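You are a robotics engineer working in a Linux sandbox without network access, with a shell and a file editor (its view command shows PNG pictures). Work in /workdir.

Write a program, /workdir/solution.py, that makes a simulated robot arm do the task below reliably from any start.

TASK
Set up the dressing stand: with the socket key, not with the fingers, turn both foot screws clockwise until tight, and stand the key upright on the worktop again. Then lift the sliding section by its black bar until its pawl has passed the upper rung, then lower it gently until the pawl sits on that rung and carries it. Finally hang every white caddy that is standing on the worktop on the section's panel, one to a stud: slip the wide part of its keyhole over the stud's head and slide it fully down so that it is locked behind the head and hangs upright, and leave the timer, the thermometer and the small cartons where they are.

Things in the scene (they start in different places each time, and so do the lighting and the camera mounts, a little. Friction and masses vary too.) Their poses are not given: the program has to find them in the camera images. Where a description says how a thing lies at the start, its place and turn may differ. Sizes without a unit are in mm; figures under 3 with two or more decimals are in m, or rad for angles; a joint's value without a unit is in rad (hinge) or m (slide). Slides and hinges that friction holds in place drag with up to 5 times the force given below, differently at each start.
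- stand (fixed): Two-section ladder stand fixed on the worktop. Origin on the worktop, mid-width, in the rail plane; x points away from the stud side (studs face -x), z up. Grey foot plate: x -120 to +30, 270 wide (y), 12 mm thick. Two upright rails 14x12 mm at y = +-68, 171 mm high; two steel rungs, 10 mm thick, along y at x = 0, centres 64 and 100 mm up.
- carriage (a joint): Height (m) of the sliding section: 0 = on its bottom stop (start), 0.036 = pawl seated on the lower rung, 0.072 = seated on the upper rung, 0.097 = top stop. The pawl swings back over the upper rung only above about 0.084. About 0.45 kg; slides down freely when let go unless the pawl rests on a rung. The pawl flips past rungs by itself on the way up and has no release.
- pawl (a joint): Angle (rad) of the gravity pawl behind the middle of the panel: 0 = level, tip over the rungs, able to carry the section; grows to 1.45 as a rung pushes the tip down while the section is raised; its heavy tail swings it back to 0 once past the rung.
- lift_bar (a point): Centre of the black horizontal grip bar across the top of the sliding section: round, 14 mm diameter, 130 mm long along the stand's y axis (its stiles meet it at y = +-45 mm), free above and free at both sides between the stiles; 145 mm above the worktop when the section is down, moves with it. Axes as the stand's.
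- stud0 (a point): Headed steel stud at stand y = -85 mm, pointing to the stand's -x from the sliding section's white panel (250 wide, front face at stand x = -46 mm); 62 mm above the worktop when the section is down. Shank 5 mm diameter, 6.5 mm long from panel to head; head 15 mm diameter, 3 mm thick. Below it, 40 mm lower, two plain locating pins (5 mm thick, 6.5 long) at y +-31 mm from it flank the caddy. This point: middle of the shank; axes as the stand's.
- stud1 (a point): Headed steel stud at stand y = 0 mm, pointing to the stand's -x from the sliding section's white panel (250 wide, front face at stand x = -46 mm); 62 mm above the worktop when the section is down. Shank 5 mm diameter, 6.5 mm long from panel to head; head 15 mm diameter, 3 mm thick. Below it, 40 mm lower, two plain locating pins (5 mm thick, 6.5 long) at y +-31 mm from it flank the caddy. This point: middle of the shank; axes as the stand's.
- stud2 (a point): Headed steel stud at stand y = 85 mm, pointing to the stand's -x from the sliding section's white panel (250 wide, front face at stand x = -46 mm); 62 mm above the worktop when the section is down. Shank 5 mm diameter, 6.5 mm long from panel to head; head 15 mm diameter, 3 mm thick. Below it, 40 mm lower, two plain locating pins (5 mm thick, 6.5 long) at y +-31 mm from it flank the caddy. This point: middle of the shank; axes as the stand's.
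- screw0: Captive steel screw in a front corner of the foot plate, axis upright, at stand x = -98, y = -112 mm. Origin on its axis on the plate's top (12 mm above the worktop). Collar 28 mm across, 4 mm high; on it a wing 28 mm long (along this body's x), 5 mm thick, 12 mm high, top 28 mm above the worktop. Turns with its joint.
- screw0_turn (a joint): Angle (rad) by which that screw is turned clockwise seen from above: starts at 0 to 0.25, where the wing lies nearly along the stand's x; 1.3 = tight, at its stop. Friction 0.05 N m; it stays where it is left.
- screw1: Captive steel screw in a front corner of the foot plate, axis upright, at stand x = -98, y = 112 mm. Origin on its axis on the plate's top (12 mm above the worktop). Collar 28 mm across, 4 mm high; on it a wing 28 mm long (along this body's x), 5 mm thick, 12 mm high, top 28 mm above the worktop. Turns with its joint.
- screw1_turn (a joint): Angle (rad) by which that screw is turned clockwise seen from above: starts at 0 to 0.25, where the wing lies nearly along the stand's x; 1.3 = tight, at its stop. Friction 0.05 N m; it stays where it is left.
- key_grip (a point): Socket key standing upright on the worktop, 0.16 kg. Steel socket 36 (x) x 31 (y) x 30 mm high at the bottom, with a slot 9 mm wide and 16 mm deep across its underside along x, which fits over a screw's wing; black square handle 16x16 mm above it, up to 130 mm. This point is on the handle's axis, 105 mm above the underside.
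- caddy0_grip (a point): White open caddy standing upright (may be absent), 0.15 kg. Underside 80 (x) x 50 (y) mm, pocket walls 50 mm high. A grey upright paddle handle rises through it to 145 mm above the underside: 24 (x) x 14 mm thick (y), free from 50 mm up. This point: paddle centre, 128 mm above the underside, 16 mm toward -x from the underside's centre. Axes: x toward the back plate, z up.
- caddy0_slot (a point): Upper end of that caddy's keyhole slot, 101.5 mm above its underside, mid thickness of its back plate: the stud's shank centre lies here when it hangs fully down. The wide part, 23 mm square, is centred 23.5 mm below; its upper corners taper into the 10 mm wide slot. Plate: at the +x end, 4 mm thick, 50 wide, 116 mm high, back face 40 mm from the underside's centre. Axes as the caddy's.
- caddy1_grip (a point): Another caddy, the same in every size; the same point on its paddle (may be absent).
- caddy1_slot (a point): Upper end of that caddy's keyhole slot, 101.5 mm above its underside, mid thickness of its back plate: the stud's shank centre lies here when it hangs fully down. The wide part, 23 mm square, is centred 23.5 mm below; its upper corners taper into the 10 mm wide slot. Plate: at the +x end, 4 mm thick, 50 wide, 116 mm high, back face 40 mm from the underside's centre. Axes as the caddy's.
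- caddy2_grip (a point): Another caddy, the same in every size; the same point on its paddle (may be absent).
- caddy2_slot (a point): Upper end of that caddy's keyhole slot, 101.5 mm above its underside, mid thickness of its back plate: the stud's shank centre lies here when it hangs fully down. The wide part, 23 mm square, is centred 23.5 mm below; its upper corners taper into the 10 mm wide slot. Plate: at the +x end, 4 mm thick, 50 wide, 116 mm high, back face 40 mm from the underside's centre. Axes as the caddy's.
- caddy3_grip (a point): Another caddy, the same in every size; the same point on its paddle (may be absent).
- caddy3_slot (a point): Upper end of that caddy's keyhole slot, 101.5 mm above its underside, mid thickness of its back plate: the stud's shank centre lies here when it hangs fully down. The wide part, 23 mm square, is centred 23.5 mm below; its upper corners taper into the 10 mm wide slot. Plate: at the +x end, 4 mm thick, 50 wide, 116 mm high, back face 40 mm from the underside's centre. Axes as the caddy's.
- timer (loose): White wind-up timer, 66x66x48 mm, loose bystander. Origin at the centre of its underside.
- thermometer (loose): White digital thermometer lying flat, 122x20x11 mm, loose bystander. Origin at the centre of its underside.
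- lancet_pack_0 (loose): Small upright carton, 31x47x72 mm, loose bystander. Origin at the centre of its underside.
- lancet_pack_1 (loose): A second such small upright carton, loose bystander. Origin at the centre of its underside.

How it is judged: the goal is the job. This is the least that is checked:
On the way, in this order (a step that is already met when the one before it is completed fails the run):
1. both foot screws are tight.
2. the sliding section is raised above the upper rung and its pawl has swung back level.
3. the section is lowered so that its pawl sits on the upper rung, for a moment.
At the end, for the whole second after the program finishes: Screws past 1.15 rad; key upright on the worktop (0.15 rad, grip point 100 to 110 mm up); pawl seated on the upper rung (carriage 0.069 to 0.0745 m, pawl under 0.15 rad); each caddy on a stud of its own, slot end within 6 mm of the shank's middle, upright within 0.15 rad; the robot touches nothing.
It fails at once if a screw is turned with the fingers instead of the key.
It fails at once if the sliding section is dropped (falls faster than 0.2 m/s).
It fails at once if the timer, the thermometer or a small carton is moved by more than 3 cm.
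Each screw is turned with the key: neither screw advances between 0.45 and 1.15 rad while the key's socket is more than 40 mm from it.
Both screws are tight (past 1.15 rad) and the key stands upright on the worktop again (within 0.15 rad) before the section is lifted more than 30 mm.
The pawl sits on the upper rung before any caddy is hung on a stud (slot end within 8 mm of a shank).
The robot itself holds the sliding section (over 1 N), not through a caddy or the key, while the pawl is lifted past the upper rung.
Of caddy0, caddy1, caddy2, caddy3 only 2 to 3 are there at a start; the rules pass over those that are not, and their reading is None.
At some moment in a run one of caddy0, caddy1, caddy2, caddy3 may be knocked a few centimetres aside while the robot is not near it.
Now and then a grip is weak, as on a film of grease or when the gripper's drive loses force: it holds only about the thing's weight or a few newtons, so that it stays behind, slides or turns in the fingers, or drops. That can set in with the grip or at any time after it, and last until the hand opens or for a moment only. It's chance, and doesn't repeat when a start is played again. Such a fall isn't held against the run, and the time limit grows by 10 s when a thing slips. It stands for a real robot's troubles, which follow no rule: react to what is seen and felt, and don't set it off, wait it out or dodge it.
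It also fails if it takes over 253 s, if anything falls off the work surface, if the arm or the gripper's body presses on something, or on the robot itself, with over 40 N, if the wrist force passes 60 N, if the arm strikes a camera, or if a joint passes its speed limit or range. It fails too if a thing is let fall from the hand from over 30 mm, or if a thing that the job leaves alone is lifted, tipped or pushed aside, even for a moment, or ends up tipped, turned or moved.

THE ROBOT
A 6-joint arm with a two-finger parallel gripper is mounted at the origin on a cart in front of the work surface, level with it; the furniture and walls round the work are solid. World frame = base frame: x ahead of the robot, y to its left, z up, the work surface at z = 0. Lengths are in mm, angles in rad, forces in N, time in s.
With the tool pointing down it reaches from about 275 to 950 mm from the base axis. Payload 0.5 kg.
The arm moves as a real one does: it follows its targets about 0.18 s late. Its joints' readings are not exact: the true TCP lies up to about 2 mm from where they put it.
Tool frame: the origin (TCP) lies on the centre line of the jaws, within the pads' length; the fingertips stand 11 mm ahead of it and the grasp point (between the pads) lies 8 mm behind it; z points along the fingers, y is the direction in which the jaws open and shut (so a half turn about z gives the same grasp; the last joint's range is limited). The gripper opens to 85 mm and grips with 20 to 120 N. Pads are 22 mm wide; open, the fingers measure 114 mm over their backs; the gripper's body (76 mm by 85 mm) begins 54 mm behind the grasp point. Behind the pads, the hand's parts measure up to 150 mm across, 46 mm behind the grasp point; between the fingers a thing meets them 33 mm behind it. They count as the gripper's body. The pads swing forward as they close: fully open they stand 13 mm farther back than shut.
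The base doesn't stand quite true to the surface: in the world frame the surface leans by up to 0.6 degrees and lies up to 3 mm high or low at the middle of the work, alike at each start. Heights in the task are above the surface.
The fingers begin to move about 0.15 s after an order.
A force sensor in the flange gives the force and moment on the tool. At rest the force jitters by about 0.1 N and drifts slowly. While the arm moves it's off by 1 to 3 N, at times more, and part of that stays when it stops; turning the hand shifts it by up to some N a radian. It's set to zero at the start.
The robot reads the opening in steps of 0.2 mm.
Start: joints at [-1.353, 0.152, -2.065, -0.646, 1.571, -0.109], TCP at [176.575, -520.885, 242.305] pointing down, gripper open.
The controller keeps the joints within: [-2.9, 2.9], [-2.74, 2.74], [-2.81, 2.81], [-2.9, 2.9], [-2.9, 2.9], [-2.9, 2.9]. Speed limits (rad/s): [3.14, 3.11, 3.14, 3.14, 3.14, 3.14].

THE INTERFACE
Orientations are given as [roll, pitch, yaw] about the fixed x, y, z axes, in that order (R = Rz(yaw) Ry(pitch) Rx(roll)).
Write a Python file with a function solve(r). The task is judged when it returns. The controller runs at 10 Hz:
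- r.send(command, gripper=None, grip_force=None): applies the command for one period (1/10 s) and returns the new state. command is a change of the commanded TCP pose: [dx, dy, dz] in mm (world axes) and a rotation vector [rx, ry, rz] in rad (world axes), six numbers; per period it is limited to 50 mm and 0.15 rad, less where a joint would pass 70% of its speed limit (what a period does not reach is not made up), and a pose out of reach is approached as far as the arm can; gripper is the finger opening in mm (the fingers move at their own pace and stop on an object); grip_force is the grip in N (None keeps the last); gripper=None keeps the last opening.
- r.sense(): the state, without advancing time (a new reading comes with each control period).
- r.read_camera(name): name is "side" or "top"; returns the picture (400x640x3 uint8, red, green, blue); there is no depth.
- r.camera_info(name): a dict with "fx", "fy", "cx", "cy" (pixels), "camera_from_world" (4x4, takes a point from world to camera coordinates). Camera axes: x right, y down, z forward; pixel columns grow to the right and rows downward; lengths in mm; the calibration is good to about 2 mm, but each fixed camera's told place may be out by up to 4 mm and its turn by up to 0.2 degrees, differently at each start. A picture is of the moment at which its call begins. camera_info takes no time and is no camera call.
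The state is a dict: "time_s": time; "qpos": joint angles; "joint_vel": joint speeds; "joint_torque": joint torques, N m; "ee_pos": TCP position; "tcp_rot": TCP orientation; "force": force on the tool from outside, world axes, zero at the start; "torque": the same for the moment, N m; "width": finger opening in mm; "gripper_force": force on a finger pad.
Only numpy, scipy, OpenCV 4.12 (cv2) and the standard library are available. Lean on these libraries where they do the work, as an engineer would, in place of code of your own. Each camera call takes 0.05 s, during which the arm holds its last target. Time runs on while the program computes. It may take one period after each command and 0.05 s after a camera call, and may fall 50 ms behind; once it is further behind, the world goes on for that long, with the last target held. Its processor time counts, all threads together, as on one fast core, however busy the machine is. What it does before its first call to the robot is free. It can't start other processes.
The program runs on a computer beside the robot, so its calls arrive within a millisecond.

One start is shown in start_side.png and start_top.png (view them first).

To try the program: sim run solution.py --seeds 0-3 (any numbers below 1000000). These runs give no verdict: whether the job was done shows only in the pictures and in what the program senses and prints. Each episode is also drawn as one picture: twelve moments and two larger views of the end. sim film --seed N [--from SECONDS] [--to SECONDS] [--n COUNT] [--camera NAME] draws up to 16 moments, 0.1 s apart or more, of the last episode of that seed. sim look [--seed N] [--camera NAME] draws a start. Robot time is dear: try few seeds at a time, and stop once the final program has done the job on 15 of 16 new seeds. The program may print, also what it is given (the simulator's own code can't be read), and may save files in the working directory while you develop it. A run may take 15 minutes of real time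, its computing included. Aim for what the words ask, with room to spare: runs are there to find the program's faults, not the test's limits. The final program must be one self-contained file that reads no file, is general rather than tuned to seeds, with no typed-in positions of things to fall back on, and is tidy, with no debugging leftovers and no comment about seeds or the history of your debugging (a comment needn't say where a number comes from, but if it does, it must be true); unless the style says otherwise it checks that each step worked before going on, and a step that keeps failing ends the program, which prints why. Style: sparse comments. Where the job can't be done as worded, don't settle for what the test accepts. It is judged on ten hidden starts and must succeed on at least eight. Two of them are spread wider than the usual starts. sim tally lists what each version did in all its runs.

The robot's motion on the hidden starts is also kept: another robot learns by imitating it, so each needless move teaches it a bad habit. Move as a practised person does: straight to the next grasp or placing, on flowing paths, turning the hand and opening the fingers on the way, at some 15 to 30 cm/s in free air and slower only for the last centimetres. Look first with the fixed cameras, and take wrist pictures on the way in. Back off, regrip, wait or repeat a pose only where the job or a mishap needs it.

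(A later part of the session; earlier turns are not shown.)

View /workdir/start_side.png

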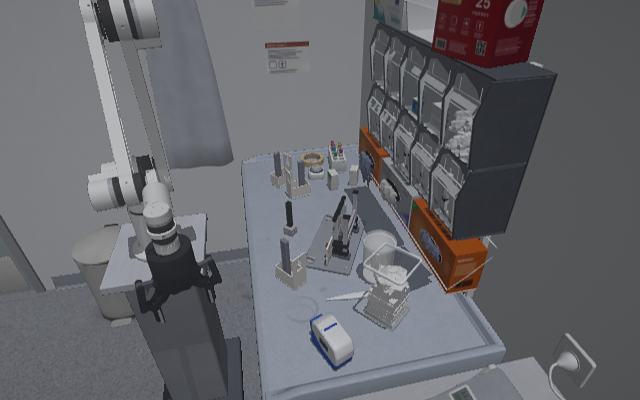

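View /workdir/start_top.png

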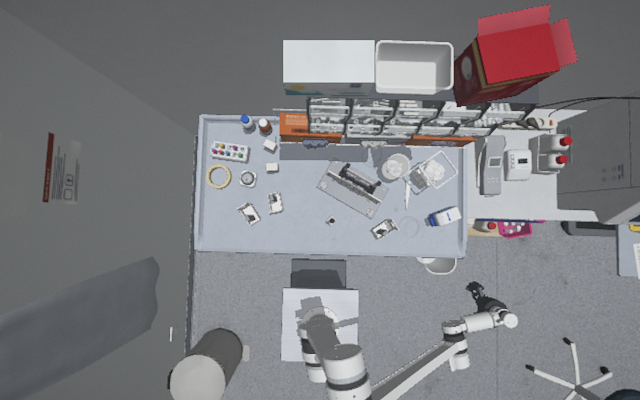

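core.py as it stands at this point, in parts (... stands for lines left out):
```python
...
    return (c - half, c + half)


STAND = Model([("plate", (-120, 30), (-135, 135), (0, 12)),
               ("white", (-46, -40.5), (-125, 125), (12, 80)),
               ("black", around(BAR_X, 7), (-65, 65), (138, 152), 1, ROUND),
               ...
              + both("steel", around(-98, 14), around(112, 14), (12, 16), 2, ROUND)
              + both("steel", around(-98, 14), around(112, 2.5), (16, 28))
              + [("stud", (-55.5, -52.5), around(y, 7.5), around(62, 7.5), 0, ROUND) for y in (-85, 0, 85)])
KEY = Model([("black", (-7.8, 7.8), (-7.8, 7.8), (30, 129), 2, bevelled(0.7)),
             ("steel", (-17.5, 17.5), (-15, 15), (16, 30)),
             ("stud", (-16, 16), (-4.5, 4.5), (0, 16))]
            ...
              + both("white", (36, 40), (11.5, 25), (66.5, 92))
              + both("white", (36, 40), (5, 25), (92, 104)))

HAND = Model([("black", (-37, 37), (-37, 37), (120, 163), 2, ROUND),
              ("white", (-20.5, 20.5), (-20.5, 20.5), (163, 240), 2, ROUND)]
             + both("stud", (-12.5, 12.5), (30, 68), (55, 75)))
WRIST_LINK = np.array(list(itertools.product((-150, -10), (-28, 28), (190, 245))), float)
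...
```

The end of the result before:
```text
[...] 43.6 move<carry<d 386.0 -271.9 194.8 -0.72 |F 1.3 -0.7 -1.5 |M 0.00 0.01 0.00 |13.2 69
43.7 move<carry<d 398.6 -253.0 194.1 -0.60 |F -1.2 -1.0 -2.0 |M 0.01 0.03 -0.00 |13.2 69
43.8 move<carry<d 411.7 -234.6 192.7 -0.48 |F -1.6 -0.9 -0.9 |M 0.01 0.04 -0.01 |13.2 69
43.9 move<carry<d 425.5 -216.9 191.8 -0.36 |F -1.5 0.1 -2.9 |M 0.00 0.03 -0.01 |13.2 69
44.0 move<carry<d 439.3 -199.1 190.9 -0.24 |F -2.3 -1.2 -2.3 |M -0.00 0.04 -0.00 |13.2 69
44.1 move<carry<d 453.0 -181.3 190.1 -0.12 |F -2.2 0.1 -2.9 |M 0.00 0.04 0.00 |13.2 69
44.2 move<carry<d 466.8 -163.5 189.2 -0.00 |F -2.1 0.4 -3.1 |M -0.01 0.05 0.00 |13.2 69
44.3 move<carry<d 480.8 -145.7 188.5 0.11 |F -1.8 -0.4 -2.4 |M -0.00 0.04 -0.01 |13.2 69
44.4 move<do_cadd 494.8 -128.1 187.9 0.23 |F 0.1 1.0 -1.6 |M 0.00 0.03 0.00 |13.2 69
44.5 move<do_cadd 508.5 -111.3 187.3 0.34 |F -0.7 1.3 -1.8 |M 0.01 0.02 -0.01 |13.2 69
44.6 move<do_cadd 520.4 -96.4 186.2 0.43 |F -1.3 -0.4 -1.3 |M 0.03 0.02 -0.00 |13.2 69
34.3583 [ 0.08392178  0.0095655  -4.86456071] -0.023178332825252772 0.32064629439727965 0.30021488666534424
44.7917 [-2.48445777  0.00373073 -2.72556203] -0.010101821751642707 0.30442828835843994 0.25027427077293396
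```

```bash
cd /workdir; python3 plog.py 3 44.6 45.6 | cut -d'|' -f1,4,5,6; sim tally | tail -3
```

```text
44.7 move<do_cadd 530.2 -85.2 184.7 0.50 |F -1.8 -0.4 -2.9 |M 0.02 0.04 0.00 |13.2 69
44.8 move<do_cadd 538.2 -77.3 182.9 0.53 |F -1.2 -0.5 -1.8 |M 0.02 0.03 0.01 |13.2 69
44.9 feel<hang<do 546.6 -70.1 179.2 0.55 |F -1.7 -1.0 -2.2 |M -0.02 0.02 -0.01 |13.2 69
45.0 feel<hang<do 550.5 -67.0 177.5 0.56 |F -2.0 -0.3 -2.2 |M -0.02 0.05 0.00 |13.2 69
45.1 feel<hang<do 555.1 -64.3 176.4 0.56 |F -0.8 -0.3 -2.3 |M 0.00 -0.00 -0.00 |13.8 14
45.2 feel<hang<do 558.5 -62.0 175.2 0.56 |F -0.9 -0.5 -1.6 |M 0.01 -0.01 0.00 |13.0 73
45.3 feel<hang<do 560.9 -60.5 174.6 0.56 |F -2.0 -0.2 -1.9 |M -0.02 0.04 0.00 |13.0 73
45.4 feel<hang<do 562.7 -59.4 174.6 0.56 |F -1.5 -0.1 -2.1 |M -0.03 0.03 -0.00 |13.0 73
45.5 feel<hang<do 564.3 -58.6 174.8 0.56 |F -1.6 -1.0 -1.8 |M -0.03 0.04 0.00 |13.0 73
version 5, dev.py: 1 runs, on seeds 3; peak wrist force 40 N, highest fall 0 mm, largest shift of a thing to be left alone 0 mm
version 6, dev.py: 1 runs, on seeds 3; peak wrist force 25 N, highest fall 0 mm, largest shift of a thing to be left alone 0 mm
The program as it stands hasn't run.
```

```bash
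cd /workdir; cat > t5.py <<'E'
from lib import *
import pickle,sys
def show(views,model,T,k=6):
    D=[]
    for v in views: compare(v,model,T,[],debug=D)
    return [cv2.resize(np.clip(np.hstack([a,b])[...,::-1]*190,0,255).astype(np.uint8),None,fx=k,fy=k,interpolation=cv2.INTER_NEAREST) for a,b in D]
from t1 import tile
ims=[]
def handof(st,off):
    T=pose(*st['ee_pos']);T[:3,:3]=Rotation.from_euler('xyz',st['tcp_rot']).as_matrix()@DOWN
    return pose(*off)@np.linalg.inv(WORKTOP)@T
if __name__=='__main__':
  L,P,I=pickle.load(open('data/run3.pkl','rb'))
  top=View(Camera(I['top']),P[0][2]);side=View(Camera(I['side']),P[1][2]);S=find_stand(top,side)
  for n,st,im,k in P:
    if n=='side' and 10<st['width']<16:
        H=handof(st,L[k-1]['off']);v=View(side.camera,im);cad=st['width']<14
        M=CADDY if cad else KEY;C=H@(pose(16,0,-118.7) if cad else pose(0,0,-97.7));x,y=C[:3,0],C[:3,1]
        mv=np.array([[*1.2*x,0,0,0],[0,0,1.2,0,0,0],[0,0,0,*0.015*y]])
        v.ignore(np.array(list(itertools.product((-14,14),(-22,22),(-12,80))),float),H);v.ignore(np.array(list(itertools.product((-16,16),(-68,68),(45,120))),float),H)
        F,e=refine([v],M,C,mv[:2+cad],12);D=np.linalg.inv(C)@F
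        Hs=refine([View(side.camera,im)],HAND,H,np.array([[1.2,0,0,0,0,0],[0,0,1.2,0,0,0]]),12)[0]
        print(st['time_s'],D[:3,3].round(1),D[0,2].round(3),round(e,2),'hand',(Hs-H)[:3,3].round(1))
        ims+=show([v],M,C)+show([v],M,F)
  cv2.imwrite('z1.png',tile(ims))
E
python3 t5.py
```

View /workdir/z1.png

```text
7.9583 [-0.9 -0.   0.5] -0.0 0.15 hand [-1.3  0.  -0.8]
13.9083 [-0.3  0.  -1.2] -0.0 0.25 hand [ 0.5  0.  -1.8]
18.6083 [-0.7  0.  -1.1] 0.0 0.16 hand [ 0.5  0.  -1.9]
34.3583 [-0.8  0.  -4.9] 0.046 0.24 hand [-0.6  0.  -1.7]
44.7917 [ 0.3  0.  -0. ] -0.049 0.18 hand [-1.3  0.  -0.8]
```

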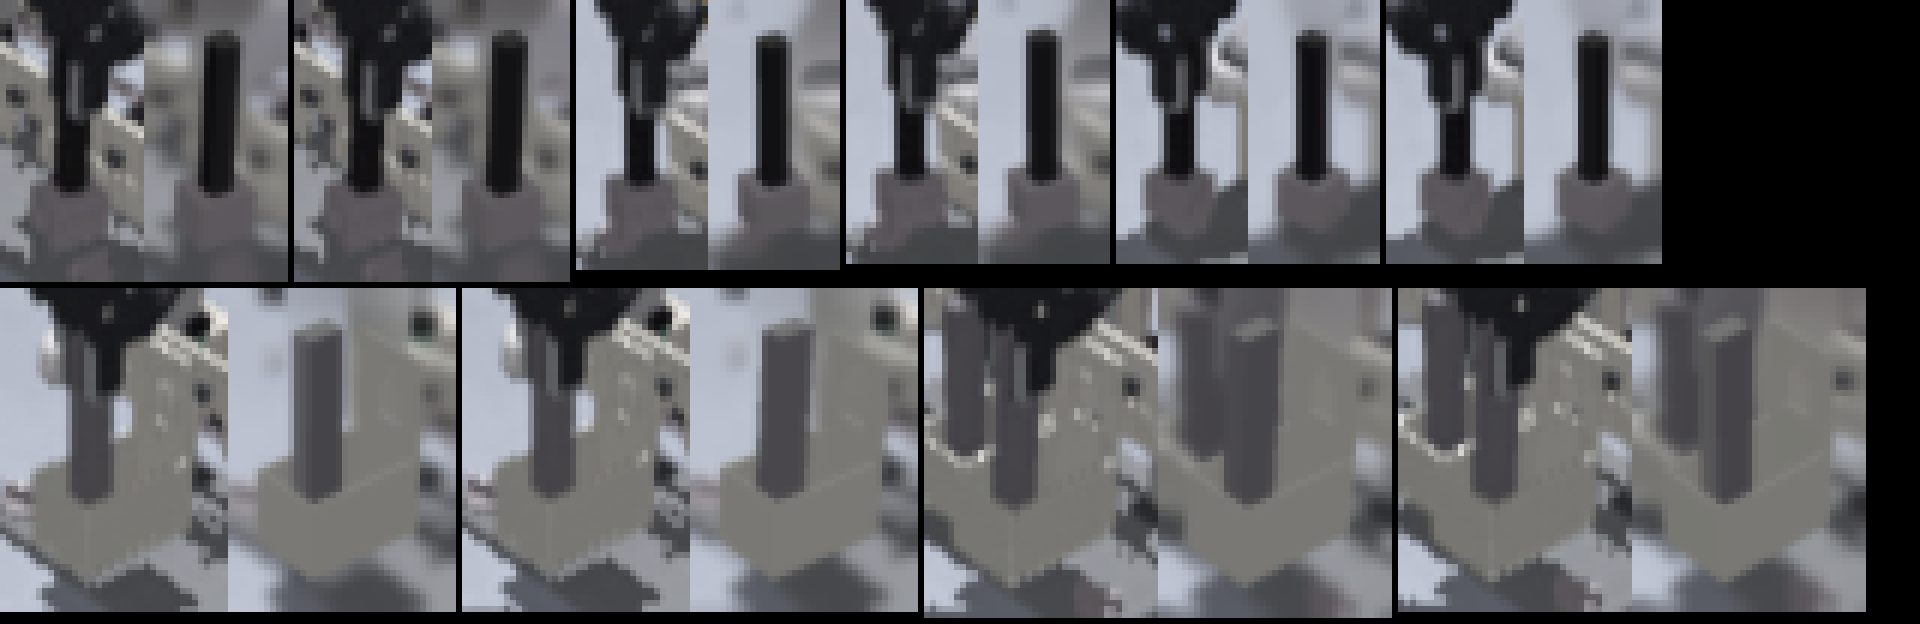

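```bash
cd /workdir; python3 - <<'E'
s=open('core.py').read()
a=s.index('STAND = Model');b=s.index('KEY = Model')
s=s[:a]+'''def stand_model(height):
    frame = ([("plate", (-120, 30), (-135, 135), (0, 12)),
              ("steel", (-5, 5), (-58, 58), (59, 69), 1, ROUND),
              ("steel", (-5, 5), (-58, 58), (95, 105), 1, ROUND),
              ("stud", (-7, 7), (-55, 55), (12, 20))]
             + both("rail", (-7, 7), (62, 74), (22, 23 + height))
             + both("rail", (-7, 7), (62, 74), (38 + height, 55 + height))
             + both("rail", (-7, 7), (62, 74), (66 + height, 166))
             + both("stud", (-17, 17), (55, 81), (12, 22))
             + both("black", (-8, 8), (61, 75), (166, 171))
             + both("steel", around(-98, 14), around(112, 14), (12, 16), 2, ROUND)
             + both("steel", around(-98, 14), around(112, 2.5), (16, 28)))
    section = ([("white", (PANEL_X, -40.5), (-125, 125), (12, 80)),
                ("black", around(BAR_X, 7), (-65, 65), around(BAR_Z, 7), 1, ROUND),
                ("steel", (-20, -5), (-10, 10), (29, 37)),
                ("black", (-40.5, -37), (-41, 41), (12, 61))]
               + both("black", (-40.5, 10), (58, 78), (23, 38))
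               + both("black", (-40.5, 10), (58, 78), (55, 66))
               + both("rail", (-40.5, -29.5), (41, 49), (12, 138))
               + [("stud", (-55.5, -52.5), around(y, 7.5), around(STUD_Z, 7.5), 0, ROUND) for y in STUDS])
    return Model(frame + [(*p[:3], np.add(p[3], height), *p[4:]) for p in section])


STANDS = {height: stand_model(height) for height in (0, SEAT // 2, SEAT)}
STAND = STANDS[0]
'''+s[b:]
s=s.replace('''
HAND = Model''','''TIMER = Model([("white", (-33, 33), (-33, 33), (0, 30), 2, bevelled(0.7)),
               ("stud", (-27, 27), (-27, 27), (30, 34), 2, ROUND),
               ("rail", (-22, 22), (-22, 22), (34, 48), 2, ROUND)])
CARTON = Model([("white", (-15.5, 15.5), (-23.5, 23.5), (0, 72))])
HAND = Model''')
open('core.py','w').write(s)

s=open('scene.py').read()
s=s.replace('''def find_hand(''','''def find_bystanders(views, taken):
    found = []
    for model, rests, count in ((TIMER, turned(2, np.pi / 2), 1), (CARTON, turned(6, np.pi), 2)):
        grid, scores = search(views, model, rests, REACH, features=(edges,), tile=70)
        scores[:, clearance(grid, taken + found) < 15] = 0
        found += [(T, model.hi[0, :2]) for _, T in peaks(grid, scores, rests, count, 40)]
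    return found


def find_slip(view, model, hand, grip, swings):
    """How far a held thing has slid down and swung in the fingers; (0, 0) unless that is plain to see."""
    slides, shifts = np.arange(-2, 36.0), np.arange(-2, 2.1)
    scores = []
    for swing in swings:
        T = nudged(hand, [0, 0, 0, *swing * hand[:3, 1]]) @ grip
        places = T[:3, 3] - slides[:, None, None] * T[:3, 2] + shifts[:, None] * [1, 0, 0]
        scores.append(np.mean([view.match(model, T, places, f) for f in (detail, edges)], 0).max(1))
    scores = np.array(scores)
    i, j = np.unravel_index(np.argmax(scores), scores.shape)
    gain = scores[i, j] - scores[np.argmin(np.abs(swings)), slides <= 3].max()
    print("in hand", slides[j], round(swings[i], 2), "score %.2f gain %.3f" % (scores[i, j], gain))  # DEV
    return (slides[j], swings[i]) if gain > 0.05 and scores[i, j] > 0.35 else (0, 0)


def find_hand(''')
s=s.replace('''        self.halt_shift = np.append(offset - self.offset, 0)
        self.aim, self.trail, self.offset = self.aim + self.halt_shift, self.trail + self.halt_shift, offset''','''        shift = np.append(offset - self.offset, 0)
        self.aim, self.trail, self.offset = self.aim + shift, self.trail + shift, offset''')
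s=s.replace('''        self.opening, self.grip, self.holding = 85, 80, None
''','''        self.opening, self.grip, self.holding, self.weak = 85, 80, None, 0
        self.watch = None
''')
a=s.index('        if self.holding and self.state["width"] < 7');b=s.index('    def advance')
s=s[:a]+'''        self.weak = self.weak + 1 if self.holding and self.state["gripper_force"] < 12 else 0
        if self.holding and 'gripper' and self.state["gripper_force"] < 50 and self.grip > 50: print("  force dip", round(self.state["time_s"], 1), round(self.state["gripper_force"], 1), self.state["width"])  # DEV
        if self.holding and self.state["width"] < 7:
            what, self.holding = self.holding, None
            self.abort(f"the {what} slipped out of the fingers")
        if self.weak == 3:
            self.abort(f"the grip on the {self.holding} went weak")
        if self.watch and self.place()[2] > self.watch[0]:
            check, self.watch = self.watch[1], None
            check()

    def abort(self, why):
        self.watch = None
        self.halt(self.place())
        raise Mishap(why)

'''+s[b:]
s=s.replace('''                self.halt(self.place())
                raise Mishap("the hand met something on its way")''','''                self.abort("the hand met something on its way")''')
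s=s.replace('''    def release(self, opening):
        self.holding, self.opening = None, opening
        self.settle(3)
''','''    def release(self, opening, meanwhile=None):
        self.holding, self.opening = None, opening
        self.tick()
        meanwhile() if meanwhile else self.settle(2)
''')
open('scene.py','w').write(s)
E
cat > job.py <<'E'

# ---------------------------------------------------------------- the job

KEY_RIM, CADDY_RIM = rim(-18, 18, 18), rim(-24, 56, 25)
KEY_CARRY, CADDY_CARRY = 42, 62
TIGHT, PLAY = 1.3, 0.145


class Job:
    def __init__(self, r):
        self.r, self.arm = r, Arm(r)
        self.cameras = {name: Camera(r.camera_info(name)) for name in ("top", "side")}
        views = self.look()
        self.stand = find_stand(*views)
        self.yaw = heading(self.stand)
        self.plate = (self.stand @ pose(-45), (75, 135))
        self.key = find_key(views, REACH)
        found = find_caddies(views, REACH, [self.plate, footprint(self.key)], 3)
        print("stand", self.stand[:2, 3].round(1), round(self.yaw, 3), "key", self.key.T[:2, 3].round(1), round(heading(self.key.T), 2), round(self.key.score, 2), [(*c.T[:2, 3].round(), round(heading(c.T), 2), round(c.score, 2)) for c in found])  # DEV
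        self.caddies = [caddy for caddy in found if caddy.score > CADDY_SEEN]
        self.bystanders = find_bystanders(views, [self.plate] + [footprint(t) for t in self.caddies + [self.key]])
        self.clutter = cv2.blur(np.abs(views[0].features(detail, (0, 0), (640, 400))), (15, 15))
        self.wings = {screw: 0.125 for screw in sorted(
            SCREWS, key=lambda screw: np.linalg.norm(at(self.stand, *screw, 0) - self.key.T[:3, 3]))}
        self.height, self.hung, self.calibrated = 0, [], False
        self.thing, self.grip, self.twist = self.key, pose(), 0

    def view(self, name):
        return View(self.cameras[name], self.r.read_camera(name))

    def look(self):
        return [self.view("top"), self.view("side")]

    def hanging(self, stud):
        return self.stand @ pose(PANEL_X - 40, stud, STUD_Z + SEAT - 101.5)

    def obstacles(self, but=None):
        things = [footprint(thing) for thing in self.caddies + [self.key] if thing is not but]
        hung = [(self.hanging(stud), (40, 25)) for stud in self.hung]
        return things + hung + self.bystanders + [(self.stand @ pose(-13), (33, 125))]

    def attempt(self, name, step, recover, tries=5):
        for count in range(tries):
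            try:
                if count:
                    recover()
                return step()
            except Mishap as mishap:
                print(f"{name}: {mishap}")
                print("   at", self.arm.state["time_s"])  # DEV
        raise Stuck(f"{name} failed {tries} times")

    def run(self):
        self.attempt("tightening the screws", self.do_screws, self.recover_key)
        self.attempt("raising the section", self.do_section, self.recover_section)
        while self.caddies:
            self.attempt("hanging a caddy", self.do_caddy, self.recover_caddy)
            if not self.caddies:
                self.review()

    # ------------------------------------------------------------ handling loose things

    def pick(self, thing, name, thickness, grip, height):
        """Closes on the thing, which then sits at `grip` in the hand, and lifts it."""
        arm = self.arm
        self.thing, self.grip = thing, grip
        arm.close(name, thickness)
        self.lift(height)

    def lift(self, height, speed=EASY):
        arm = self.arm
        arm.watch = (arm.aim[2] + 14, self.check_grip)
        arm.move(arm.raised(height - self.grip[2, 3]), speed)

    def check_grip(self, swings=(0,), allowed=10):
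        arm = self.arm
        hand = arm.hand()
        slide, swing = find_slip(self.view("side"), self.thing.model, hand, self.grip, np.array(swings))
        self.grip = pose(z=-slide) @ self.grip
        if slide > allowed or abs(swing) > 0.07:
            arm.abort(f"the {arm.holding} has shifted in the fingers")

    def carry(self, goal):
        arm, goal = self.arm, np.array(goal, float)
        outline = KEY_RIM if self.thing is self.key else CADDY_RIM * np.exp(1j * heading(self.grip))
        way = route(arm.aim, goal, outline, self.obstacles(self.thing))
        if way is None:
            over = 190 - self.grip[2, 3] if self.hung else 160 - self.grip[2, 3]
            way = [arm.raised(over), [*goal[:2], over, goal[3]], goal]
        if len(way) > 1: print("detour", np.round(way, 1).tolist())  # DEV
        for corner in way:
            arm.move(corner)

    def free_spot(self, lanes=()):
        """A bare place near the hand to stand the held thing on, if possible off the lanes."""
        local = np.array(list(itertools.product(range(-330, -140, 15), range(-210, 211, 15))), float)
        spots = local @ self.stand[:2, :2].T + self.stand[:2, 3]
        uv = self.cameras["top"].project(np.c_[spots, np.zeros(len(spots))]).astype(int)
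        clutter = self.clutter[uv[:, 1], uv[:, 0]]
        cost = (np.linalg.norm(spots - self.arm.aim[:2], axis=1) + np.linalg.norm(local, axis=1) + 5e3 * clutter
                + 4 * np.maximum(0, 45 - clearance(spots, lanes))
                + 50 * np.maximum(0, 75 - clearance(spots, self.obstacles(self.thing) + [self.plate]))
                + 50 * np.maximum(0, REACH[0] + 65 - spots[:, 0]))
        return spots[np.argmin(cost)]

    def set_down(self, spot, level=0, unsure=4):
        """Stands the held thing on the spot, feeling for the last `unsure` mm, and lets go."""
        arm, yaw, rest = self.arm, self.arm.aim[3], level - self.grip[2, 3]
        if np.linalg.norm(spot - arm.aim[:2]) > 20:
            arm.move(arm.raised(rest + 36), EASY)
            self.carry([*spot, rest + 36, yaw])
        if arm.aim[2] > rest + unsure:
            arm.move([*spot, rest + unsure, yaw], 80)
        met = arm.feel([*spot, rest - 8, yaw], SLOW + unsure / 4, 2.0) is not None
        print("down", spot.round(), round(arm.place()[2] - rest, 1), met)  # DEV
        T = pose(*spot, 0, yaw) @ self.grip
        self.thing.T = pose(*T[:2, 3], level, heading(T))
        arm.release(40)

    def let_go(self, clear):
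        """After a mishap: puts down whatever is still held and lifts the open hand clear."""
        arm, T = self.arm, self.thing.T
        if arm.holding:
            home = (T @ np.linalg.inv(self.grip))[:2, 3]
            if np.linalg.norm(home - arm.aim[:2]) < 20:
                self.set_down(home, T[2, 3], 30)
            else:
                self.set_down(self.free_spot(), 0, 20)
        else:
            arm.release(50)
        arm.move(arm.raised(clear), 150)
        arm.settle()

    def stand_aside(self):
        """Takes the hand out of both cameras' sight of the place under it."""
        arm = self.arm
        bearing = np.arctan2(arm.aim[1], arm.aim[0])
        bearing += 0.45 if bearing < 0.4 else -0.55
        arm.move([400 * np.cos(bearing), 400 * np.sin(bearing), 280, arm.aim[3] + 0.5 * np.clip(
            wrist_angle(arm.aim, arm.aim[3]), -1.4, 1.4)])
        arm.settle(6)

    def check_caddies(self, views=None):
        """Finds again any caddy that is no longer where it was."""
        views = views or self.look()
        for i, caddy in enumerate(self.caddies):
            if not any(caddy.unmoved(view, k, 0.75) for k, view in enumerate(views)):
                found = find_caddies(views, near(caddy.T[:2, 3], 110), self.obstacles(caddy), 1)
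                print("moved", caddy.T[:2, 3].round(), [(c.T[:2, 3].round(), round(c.score, 2)) for c in found])  # DEV
                if found and found[0].score > CADDY_SEEN:
                    self.caddies[i] = found[0]

    # ------------------------------------------------------------ screws

    def do_screws(self):
        arm = self.arm
        self.take_key()
        for screw in list(self.wings):
            self.seat_key(screw)
            self.turn_screw(screw)
            del self.wings[screw]
            if not self.wings:
                self.check_caddies()
            arm.move([*arm.aim[:3], arm.aim[3] + PLAY])
            self.key.T = pose(*arm.aim[:2], 16, arm.aim[3] + self.twist)
            self.lift(KEY_CARRY, 60)
        lanes = [(self.stand @ pose(-120), (85, 125))]
        for caddy in self.caddies:
            a, b = caddy.T[:2, 3], at(self.stand, -140, 50 * np.sign(self.across(caddy)), 0)[:2]
            lanes.append((pose(*(a + b) / 2, 0, np.arctan2(*(b - a)[::-1])), (np.linalg.norm(b - a) / 2, 50)))
        self.set_down(self.free_spot(lanes))
        arm.move(arm.raised(165), 150)

    def yaw_at_screw(self, screw, twist):
        """Hand yaw that lays the slot along the wing and leaves the wrist room for the turn."""
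        wing = self.wings.get(screw, 0)
        yaws = self.yaw - wing - twist + np.pi * np.arange(-2, 3)
        angles = wrist_angle(at(self.stand, *screw, 0), yaws)
        return min(yaws[(angles > -2.6) & (angles < 1.0 + wing)], key=lambda yaw: abs(yaw - self.arm.aim[3]))

    def take_key(self):
        arm, T = self.arm, self.key.T
        paddles = [(caddy.T @ pose(PADDLE_X), (12, 7)) for caddy in self.caddies]

        def cost(twist):
            end = self.yaw_at_screw(next(iter(self.wings), SCREWS[0]), twist)
            yaw = end + wrap(heading(T) - twist - end, np.pi)
            yaw += np.pi * np.trunc(wrist_angle(T[:2, 3], yaw) / 2.8)
            knuckles = T[:2, 3] + np.outer([-60, -40, 40, 60], [-np.sin(yaw), np.cos(yaw)])
            return twist + max(0, 25 - clearance(knuckles, paddles).min()), yaw, twist

        _, yaw, self.twist = min(map(cost, (0, np.pi / 2)))
        seen = []

        def calibrate(count):
            if count >= 2 and not self.calibrated:
                hand = pose(*-arm.offset) @ arm.hand()
                seen.append((find_hand(self.view("top"), hand, arm.state["qpos"][0]) - hand)[:3, 3])
                # A camera's error of aim grows from the height of the hand down to the worktop.
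                arm.recalibrate(1.15 * np.median(seen, 0))
                self.calibrated = len(seen) == 3
                if self.calibrated: print("hand", np.round(seen, 1)[:, :2].tolist())  # DEV

        arm.opening, arm.grip = 46, 80
        arm.move([*T[:2, 3], 185, yaw])
        arm.move([*T[:2, 3], KEY_TCP + T[2, 3] - 0.7, yaw], EASY, calibrate, limit=10)
        self.pick(self.key, "key", 16, pose(z=-KEY_TCP, yaw=self.twist), KEY_CARRY)

    def seat_key(self, screw):
        arm = self.arm
        x, y = at(self.stand, *screw, 0)[:2]
        for _ in range(2):
            yaw = self.yaw_at_screw(screw, self.twist)
            self.carry([x, y, KEY_CARRY - self.grip[2, 3], yaw])
            arm.move([x, y, 37 - self.grip[2, 3], yaw], 30)
            self.check_grip()
            base = -self.grip[2, 3]
            arm.move([x, y, base + 32, yaw], 25)
            rest = arm.feel([x, y, base + 25, yaw], SLOW, 2.5, linger=0)
            if rest is None:
                rest = arm.feel([x, y, base + 19, yaw], 20, 3.5, linger=3)
            if rest is None or arm.place()[2] < base + 23:
                return
            print("blocked at", round(arm.place()[2] - base, 1))  # DEV
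            if self.wiggle_in(rest, self.wings[screw]):
                arm.feel([*arm.aim[:2], base + 19, arm.aim[3]], 18, 6, linger=3)
                print("seated", ((arm.place()[:2] - (x, y)) @ self.stand[:2, :2]).round(1), round(arm.place()[2] - base, 1))  # DEV
                return
            # The socket is nearly square: its slot may run the other way.
            arm.move(arm.raised(base + KEY_CARRY), 60)
            self.twist = np.pi / 2 - self.twist
            self.grip = pose(z=-base, yaw=self.twist)
        raise Mishap("the key would not go over the wing")

    def wiggle_in(self, rest, wing):
        """Presses lightly and works the key about and across the wing until it drops over it."""
        arm = self.arm
        centre, top, lead = arm.aim.copy(), arm.place()[2], np.zeros(2)
        across = pose(yaw=self.yaw - wing)[:2, 1]
        for t in np.arange(0.1, 6, 0.1):
            wanted = centre[:2] + np.clip(1.2 * (t - 0.6), 0, 4.5) * np.sin(2 * np.pi * (t - 0.6) / 2.7) * across
            # The joints stick, so the command leads by what the socket lags.
            lead = np.clip(0.7 * lead + 0.5 * (wanted - (arm.hand() @ self.grip)[:2, 3]), -3, 3)
            z = arm.aim[2] + np.clip(0.07 * ((arm.force() - rest)[2] - 3.5), -0.3, 0.2)
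            arm.halt([*wanted + lead, z, centre[3] + 0.13 * np.sin(2 * np.pi * t / 0.9)])
            arm.tick()
            if arm.place()[2] < top - 1.5 or abs((arm.force() - rest)[5]) > 0.15:
                print("in after", round(t, 1))  # DEV
                arm.halt([*arm.place()[:2], z, arm.place()[3]])
                return True
        return False

    def turn_screw(self, screw):
        arm = self.arm
        self.key.T = pose(*arm.aim[:2], 16, self.yaw - self.wings[screw])
        zero = arm.aim[3] + self.wings[screw] + wrap(self.yaw - self.wings[screw] - self.twist - arm.aim[3], np.pi)
        rest, drag = arm.recent_force(12)[5], []
        while zero - arm.aim[3] < TIGHT + 0.45:
            arm.aim[3] -= 0.09 if zero - arm.aim[3] < TIGHT - 0.05 else 0.025
            arm.tick()
            angle, torque = zero - arm.place()[3], arm.force()[5] - rest
            if angle < 0.5 and torque > 0.035 and not drag: print("wing", round(angle - PLAY, 2), screw)  # DEV
            if arm.state["width"] > 17:
                arm.abort("the key turned in the fingers")
            if torque > 0.03:
                self.wings[screw] = float(np.clip(angle - PLAY, 0, TIGHT))
                self.key.T = pose(*arm.aim[:2], 16, self.yaw - angle)
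                if angle < TIGHT:
                    drag.append(torque)
            if torque > np.median(drag or [0.3]) + 0.3:
                print("stop at", round(angle, 3), "torque", round(torque, 2), "drag", np.median(drag).round(3))  # DEV
                arm.halt([*arm.aim[:3], arm.place()[3]])
                if angle < TIGHT + 0.05:
                    raise Mishap("the screw jammed before its stop")
                return
        raise Mishap("the key turned without meeting the screw's stop")

    def recover_key(self):
        self.let_go(185)
        if likeness(self.view("side"), KEY, self.key.T) > 0.6 and self.key.T[2, 3] > 0:
            return
        self.stand_aside()
        views = self.look()
        keys = [find_key(views, near(self.stand @ (-150, 0, 0, 1), 230), level) for level in (0, 14)]
        self.key = max(keys, key=lambda key: key.score)
        print("key found", [(k.T[:3, 3].round(), round(k.score, 2)) for k in keys])  # DEV
        if self.key.score < KEY_SEEN:
            raise Stuck("the key has fallen over")

    # ------------------------------------------------------------ sliding section

    def section_height(self, views):
        scores = {h: sum(likeness(view, model, self.stand) for view in views) for h, model in STANDS.items()}
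        print("section", np.round(list(scores.values()), 2))  # DEV
        return max(scores, key=scores.get)

    def do_section(self):
        arm = self.arm
        x, y = at(self.stand, BAR_X, 0, 0)[:2]
        yaw = min(self.yaw + np.pi / 2 * np.array([-1, 1]), key=lambda yaw: abs(yaw - arm.aim[3]))
        if self.height < SEAT:
            arm.opening, arm.grip = 34, 20
            arm.move([x, y, BAR_TCP + self.height + 52, yaw], 220)
            arm.move([x, y, BAR_TCP + self.height - 2, yaw], 90, limit=10)
            # The pads swing forward as they close: rising meanwhile keeps them from pressing the section down.
            arm.close("bar", 14, rise=5)
            base = arm.place()[2] - self.height
            arm.move([x, y, base + self.height + 10, yaw], 30, limit=35)
            arm.grip = 70
            arm.move([x, y, base + 82, yaw], 80, limit=35)
            for _ in range(20):
                arm.advance(np.array([x, y, base + 97, yaw]), 30)
                if arm.place()[2] > base + 89.5:
                    break
            arm.halt([x, y, base + 92, yaw])
            arm.settle(3)
            print("top", round(arm.place()[2] - base, 1))  # DEV
            if arm.feel([x, y, base + SEAT - 8, yaw], 14, 4) is None:
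                raise Mishap("the pawl did not catch the upper rung")
            print("section at", round(arm.place()[2] - base, 1))  # DEV
            arm.release(38, self.check_section)
            if self.height < SEAT:
                raise Mishap("the section does not rest on the upper rung")
        arm.move(arm.raised(BAR_TCP + SEAT + 48), 150)

    def check_section(self):
        views = self.look()
        self.height = self.section_height(views)
        self.check_caddies(views)

    def recover_section(self):
        arm = self.arm
        if arm.holding:
            arm.feel([*arm.aim[:2], BAR_TCP - 3, arm.aim[3]], 25, 4)
        arm.release(38)
        self.check_section()
        if self.height < SEAT:
            arm.move(arm.raised(BAR_TCP + self.height + 20), EASY)

    # ------------------------------------------------------------ caddies

    def across(self, caddy):
        return (np.linalg.inv(self.stand) @ caddy.T)[1, 3]

    def next_caddy(self):
        """Caddies get studs in their own order across the stand; the middle stud is served first."""
        caddies = sorted(self.caddies, key=self.across)
        free = [stud for stud in STUDS if stud not in self.hung]
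        studs = min(itertools.combinations(free, len(caddies)),
                    key=lambda studs: sum(abs(self.across(c) - s) for c, s in zip(caddies, studs)))
        return min(zip(caddies, studs), key=lambda pair: (abs(pair[1]), abs(self.across(pair[0]))))

    def caddy_yaws(self, caddy, stud):
        """Hand yaws for picking and hanging, and the caddy's yaw in the hand. Where the wrist's
        range allows no square grip, the closing jaws turn the caddy the last bit."""
        options = []
        pick_at, hang_at = at(caddy.T, PADDLE_X, 0, 0), at(self.hanging(stud), PADDLE_X - 20, 0, 0)
        for i, j in itertools.product(range(-2, 3), range(-1, 2)):
            pick, hang = heading(caddy.T) + i * np.pi, self.yaw + j * np.pi
            if (i - j) % 2 == 0 and abs(wrist_angle(hang_at, hang)) < 2.82:
                angle = wrist_angle(pick_at, pick)
                excess = angle - np.clip(angle, -2.85, 2.85)
                options.append((100 * abs(excess) + abs(pick - self.arm.aim[3]) + 1.5 * abs(hang - pick),
                                pick + excess, hang, j * np.pi))
        return min(options)[1:]

    def leave_stand(self):
        arm = self.arm
        x, y, _ = at(np.linalg.inv(self.stand), *arm.aim[:3])
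        if x > -125 and abs(y) < 135:
            arm.move([*at(self.stand, min(x - 30, -90), y, 0)[:2], max(arm.aim[2], 215), arm.aim[3]], 180)

    def do_caddy(self):
        arm = self.arm
        caddy, stud = self.next_caddy()
        pick, yaw, facing = self.caddy_yaws(caddy, stud)
        self.thing = caddy
        x, y = at(caddy.T, PADDLE_X, 0, 0)[:2]

        def confirm(count):
            if count == 2:
                view = self.view("side")
                print("side", round(likeness(view, CADDY, caddy.T) / caddy.scores[1], 2), round(caddy.scores[1], 2))  # DEV
                if caddy.scores[1] > 0.4 and not caddy.unmoved(view, 1, 0.4):
                    arm.abort("the caddy is no longer in its place")

        arm.opening, arm.grip = 44, 80
        self.leave_stand()
        arm.move([x, y, 200, pick])
        arm.move([x, y, CADDY_TCP + caddy.T[2, 3] - 0.7, pick], EASY, confirm, limit=10)
        self.pick(caddy, "caddy", 14, pose(yaw=facing) @ pose(-PADDLE_X, 0, -CADDY_TCP), CADDY_CARRY)
        self.carry([*at(self.entry(stud), -42, 0, 5), yaw])
        arm.move([*at(self.entry(stud), -22, 0, 0), yaw], 70)
        self.hang(stud, yaw)
        self.caddies.remove(caddy)
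        self.hung.append(stud)
        arm.release(36, self.check_caddies if self.caddies else None)

    def entry(self, stud):
        """Where the hand is when the stud's head has passed through the keyhole's wide part."""
        return self.hanging(stud) @ pose(PADDLE_X, 0, 24 - self.grip[2, 3])

    def hang(self, stud, yaw):
        arm = self.arm

        def depth():
            return at(np.linalg.inv(self.entry(stud)), *arm.place()[:3])

        def goal(*point):
            return [*at(self.entry(stud), *point), yaw]

        for y, z in ((0, 0), (0, 3.5), (3, 0), (-3, 0), (0, -3.5)):
            arm.move(goal(-18, y, z), 25)
            self.check_grip(np.arange(-0.3, 0.31, 0.05), 20)
            arm.move(goal(-14, y, z), 25)
            met = arm.feel(goal(8, y, z), 15, 2.5) is not None
            print("panel at", depth().round(1), met)  # DEV
            if met and depth()[0] > -4:
                break
        else:
            arm.move(goal(-25, 0, 0), 60)
            raise Mishap("the stud would not enter the keyhole")
        x = depth()[0] - 1.3
        arm.move(goal(x, y, -12), 35)
        met = arm.feel(goal(x, 0, -31), 12, 3) is not None
        print("slot end at", depth().round(1), met)  # DEV
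        if not met or depth()[2] > -14:
            arm.move(goal(x, y, z), 35)
            arm.move(goal(-25, y, z), 35)
            raise Mishap("the caddy did not slide fully down on the stud")

    def recover_caddy(self):
        arm = self.arm
        if arm.holding and clearance(arm.aim[:2], [(self.stand @ pose(-75), (45, 125))]) < 0:
            x, y, z = at(np.linalg.inv(self.stand), *arm.aim[:3])
            if x > -112 and z < self.entry(0)[2, 3] - 8:
                arm.release(36)
            else:
                arm.move([*at(self.stand, -135, y, z), arm.aim[3]], 40)
        self.let_go(215)
        self.stand_aside()
        self.survey()
        if not self.caddies:
            raise Stuck("a caddy has fallen over")

    def survey(self):
        """Takes stock afresh of the caddies on the studs and on the worktop."""
        views = self.look()
        scores = {stud: Thing(CADDY, self.hanging(stud), views).scores for stud in STUDS}
        print("studs", {k: np.round(v, 2).tolist() for k, v in scores.items()}, self.hung)  # DEV
        room = len(STUDS) - len(self.hung)
        taken = [footprint(self.key), (self.stand @ pose(-13), (33, 125))] + [(self.hanging(s), (40, 25)) for s in self.hung]
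        found = find_caddies(views, REACH, taken, room) if room else []
        print("survey", [(c.T[:2, 3].round(), round(c.score, 2)) for c in found], "key", Thing(KEY, self.key.T, views).scores)  # DEV
        self.caddies = [caddy for caddy in found if caddy.score > CADDY_SEEN]

    def review(self):
        self.leave_stand()
        self.arm.move([*at(self.stand, -190, self.hung[-1], 0)[:2], 260, self.arm.aim[3]], 180)
        self.arm.settle(6)
        self.survey()


def solve(r):
    try:
        Job(r).run()
    except (Stuck, Mishap) as why:
        print(f"Stopped: {why}")
E
python3 - <<'E'
s=open('/workdir/scene.py').read()
s=s.replace('def find_key(views, box):\n    rests = turned(4, np.pi / 2)','def find_key(views, box, level=0):\n    rests = turned(4, np.pi / 2, level=level)').replace("turned(12, np.pi), near","turned(12, np.pi, level=level), near")
s=s.replace("pivot=0):\n    return [pose(yaw=a)","pivot=0, level=0):\n    return [pose(z=level, yaw=a)")
s=s.replace("\n\ndef near(","\n\nKEY_SEEN, CADDY_SEEN = 0.45, 0.32\n\n\ndef near(",1)
open('/workdir/scene.py','w').write(s)
E
cat head.py core.py scene.py job.py > lib.py
cat > t6.py <<'E'
from lib import *
from util import load
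from t1 import tile
from multiprocessing import Pool
import io,contextlib,time
class R:
    def __init__(s,k): s.d=load(k)
    def sense(s): return s.d['s']
    def camera_info(s,n): return s.d[n+'_i']
    def read_camera(s,n): return s.d[n]
def one(k):
    r=R(k);t=time.process_time()
    with contextlib.redirect_stdout(io.StringIO()): j=Job(r)
    t=time.process_time()-t;V=j.look()
    f=find_caddies(V,REACH,[j.plate,footprint(j.key)],4)
    im=np.clip(V[0].image[105:265,185:475,::-1]*170/V[0].level,0,255).astype(np.uint8);im=cv2.resize(im,None,fx=1.3,fy=1.3)
    for T,h in j.obstacles():
        uv=(j.cameras['top'].project(np.c_[SQUARE*h,[0]*4],T)-[185,105])*1.3;cv2.polylines(im,[uv.astype(np.int32)],1,(0,0,255))
    cv2.putText(im,str(k),(5,25),0,0.8,(0,0,255),2)
    return '%d k%.2f '%(k,j.key.score)+' '.join('%.2f'%c.score for c in f)+' t%.1f'%t,im
with Pool(4) as p: X=p.map(one,range(48))
print(' | '.join(x[0] for x in X));cv2.imwrite('z1.png',tile([x[1] for x in X],1920))
E
OPENBLAS_NUM_THREADS=1 python3 t6.py
```

View /workdir/z1.png

```text
0 k0.65 0.74 0.59 0.59 0.24 t2.4 | 1 k0.73 0.73 0.68 0.18 0.18 t2.5 | 2 k0.64 0.56 0.55 0.54 0.33 t2.5 | 3 k0.79 0.77 0.75 0.22 0.18 t3.4 | 4 k0.81 0.79 0.66 0.56 0.22 t2.5 | 5 k0.75 0.75 0.71 0.21 0.19 t2.6 | 6 k0.76 0.74 0.63 0.16 0.13 t2.6 | 7 k0.84 0.73 0.71 0.24 0.24 t2.5 | 8 k0.83 0.75 0.69 0.64 0.21 t2.4 | 9 k0.73 0.69 0.57 0.52 0.16 t2.6 | 10 k0.77 0.75 0.69 0.20 0.16 t2.4 | 11 k0.73 0.72 0.56 0.52 0.28 t3.0 | 12 k0.88 0.74 0.66 0.63 0.19 t2.5 | 13 k0.73 0.73 0.65 0.61 0.21 t2.6 | 14 k0.69 0.62 0.49 0.18 0.18 t2.7 | 15 k0.69 0.71 0.66 0.31 0.13 t2.7 | 16 k0.65 0.70 0.69 0.55 0.20 t2.5 | 17 k0.77 0.75 0.60 0.17 0.16 t2.3 | 18 k0.80 0.68 0.58 0.22 t3.4 | 19 k0.77 0.74 0.72 0.20 0.20 t2.5 | 20 k0.70 0.57 0.47 0.43 0.21 t2.6 | 21 k0.64 0.67 0.64 0.58 0.19 t2.6 | 22 k0.81 0.74 0.71 0.25 0.18 t2.9 | 23 k0.67 0.59 0.47 0.21 0.12 t2.3 | 24 k0.81 0.63 0.61 0.59 0.16 t2.8 | 25 k0.55 0.55 0.38 0.35 0.17 t2.7 | 26 k0.56 0.70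 0.68 0.60 0.23 t2.7 | 27 k0.57 0.67 0.63 0.12 t2.4 | 28 k0.69 0.68 0.62 0.18 0.12 t2.4 | 29 k0.79 0.79 0.76 0.19 0.13 t2.6 | 30 k0.69 0.63 0.48 0.21 0.13 t2.3 | 31 k0.77 0.66 0.62 0.17 0.15 t2.4 | 32 k0.83 0.73 0.69 0.20 0.18 t3.6 | 33 k0.79 0.64 0.61 0.34 0.15 t2.6 | 34 k0.84 0.76 0.73 0.72 0.10 t2.6 | 35 k0.72 0.67 0.61 0.22 0.13 t3.6 | 36 k0.73 0.69 0.58 0.18 0.11 t2.7 | 37 k0.79 0.80 0.71 0.15 0.14 t2.7 | 38 k0.75 0.76 0.66 0.26 0.22 t3.1 | 39 k0.77 0.75 0.72 0.64 0.20 t2.6 | 40 k0.67 0.78 0.69 0.26 0.25 t2.6 | 41 k0.87 0.77 0.73 0.64 0.21 t3.1 | 42 k0.75 0.70 0.60 0.59 0.23 t4.1 | 43 k0.73 0.67 0.65 0.62 0.22 t2.9 | 44 k0.70 0.59 0.51 0.50 0.27 t3.1 | 45 k0.68 0.62 0.52 0.52 0.22 t3.2 | 46 k0.67 0.71 0.69 0.18 t2.7 | 47 k0.81 0.71 0.67 0.67 0.22 t2.7
```

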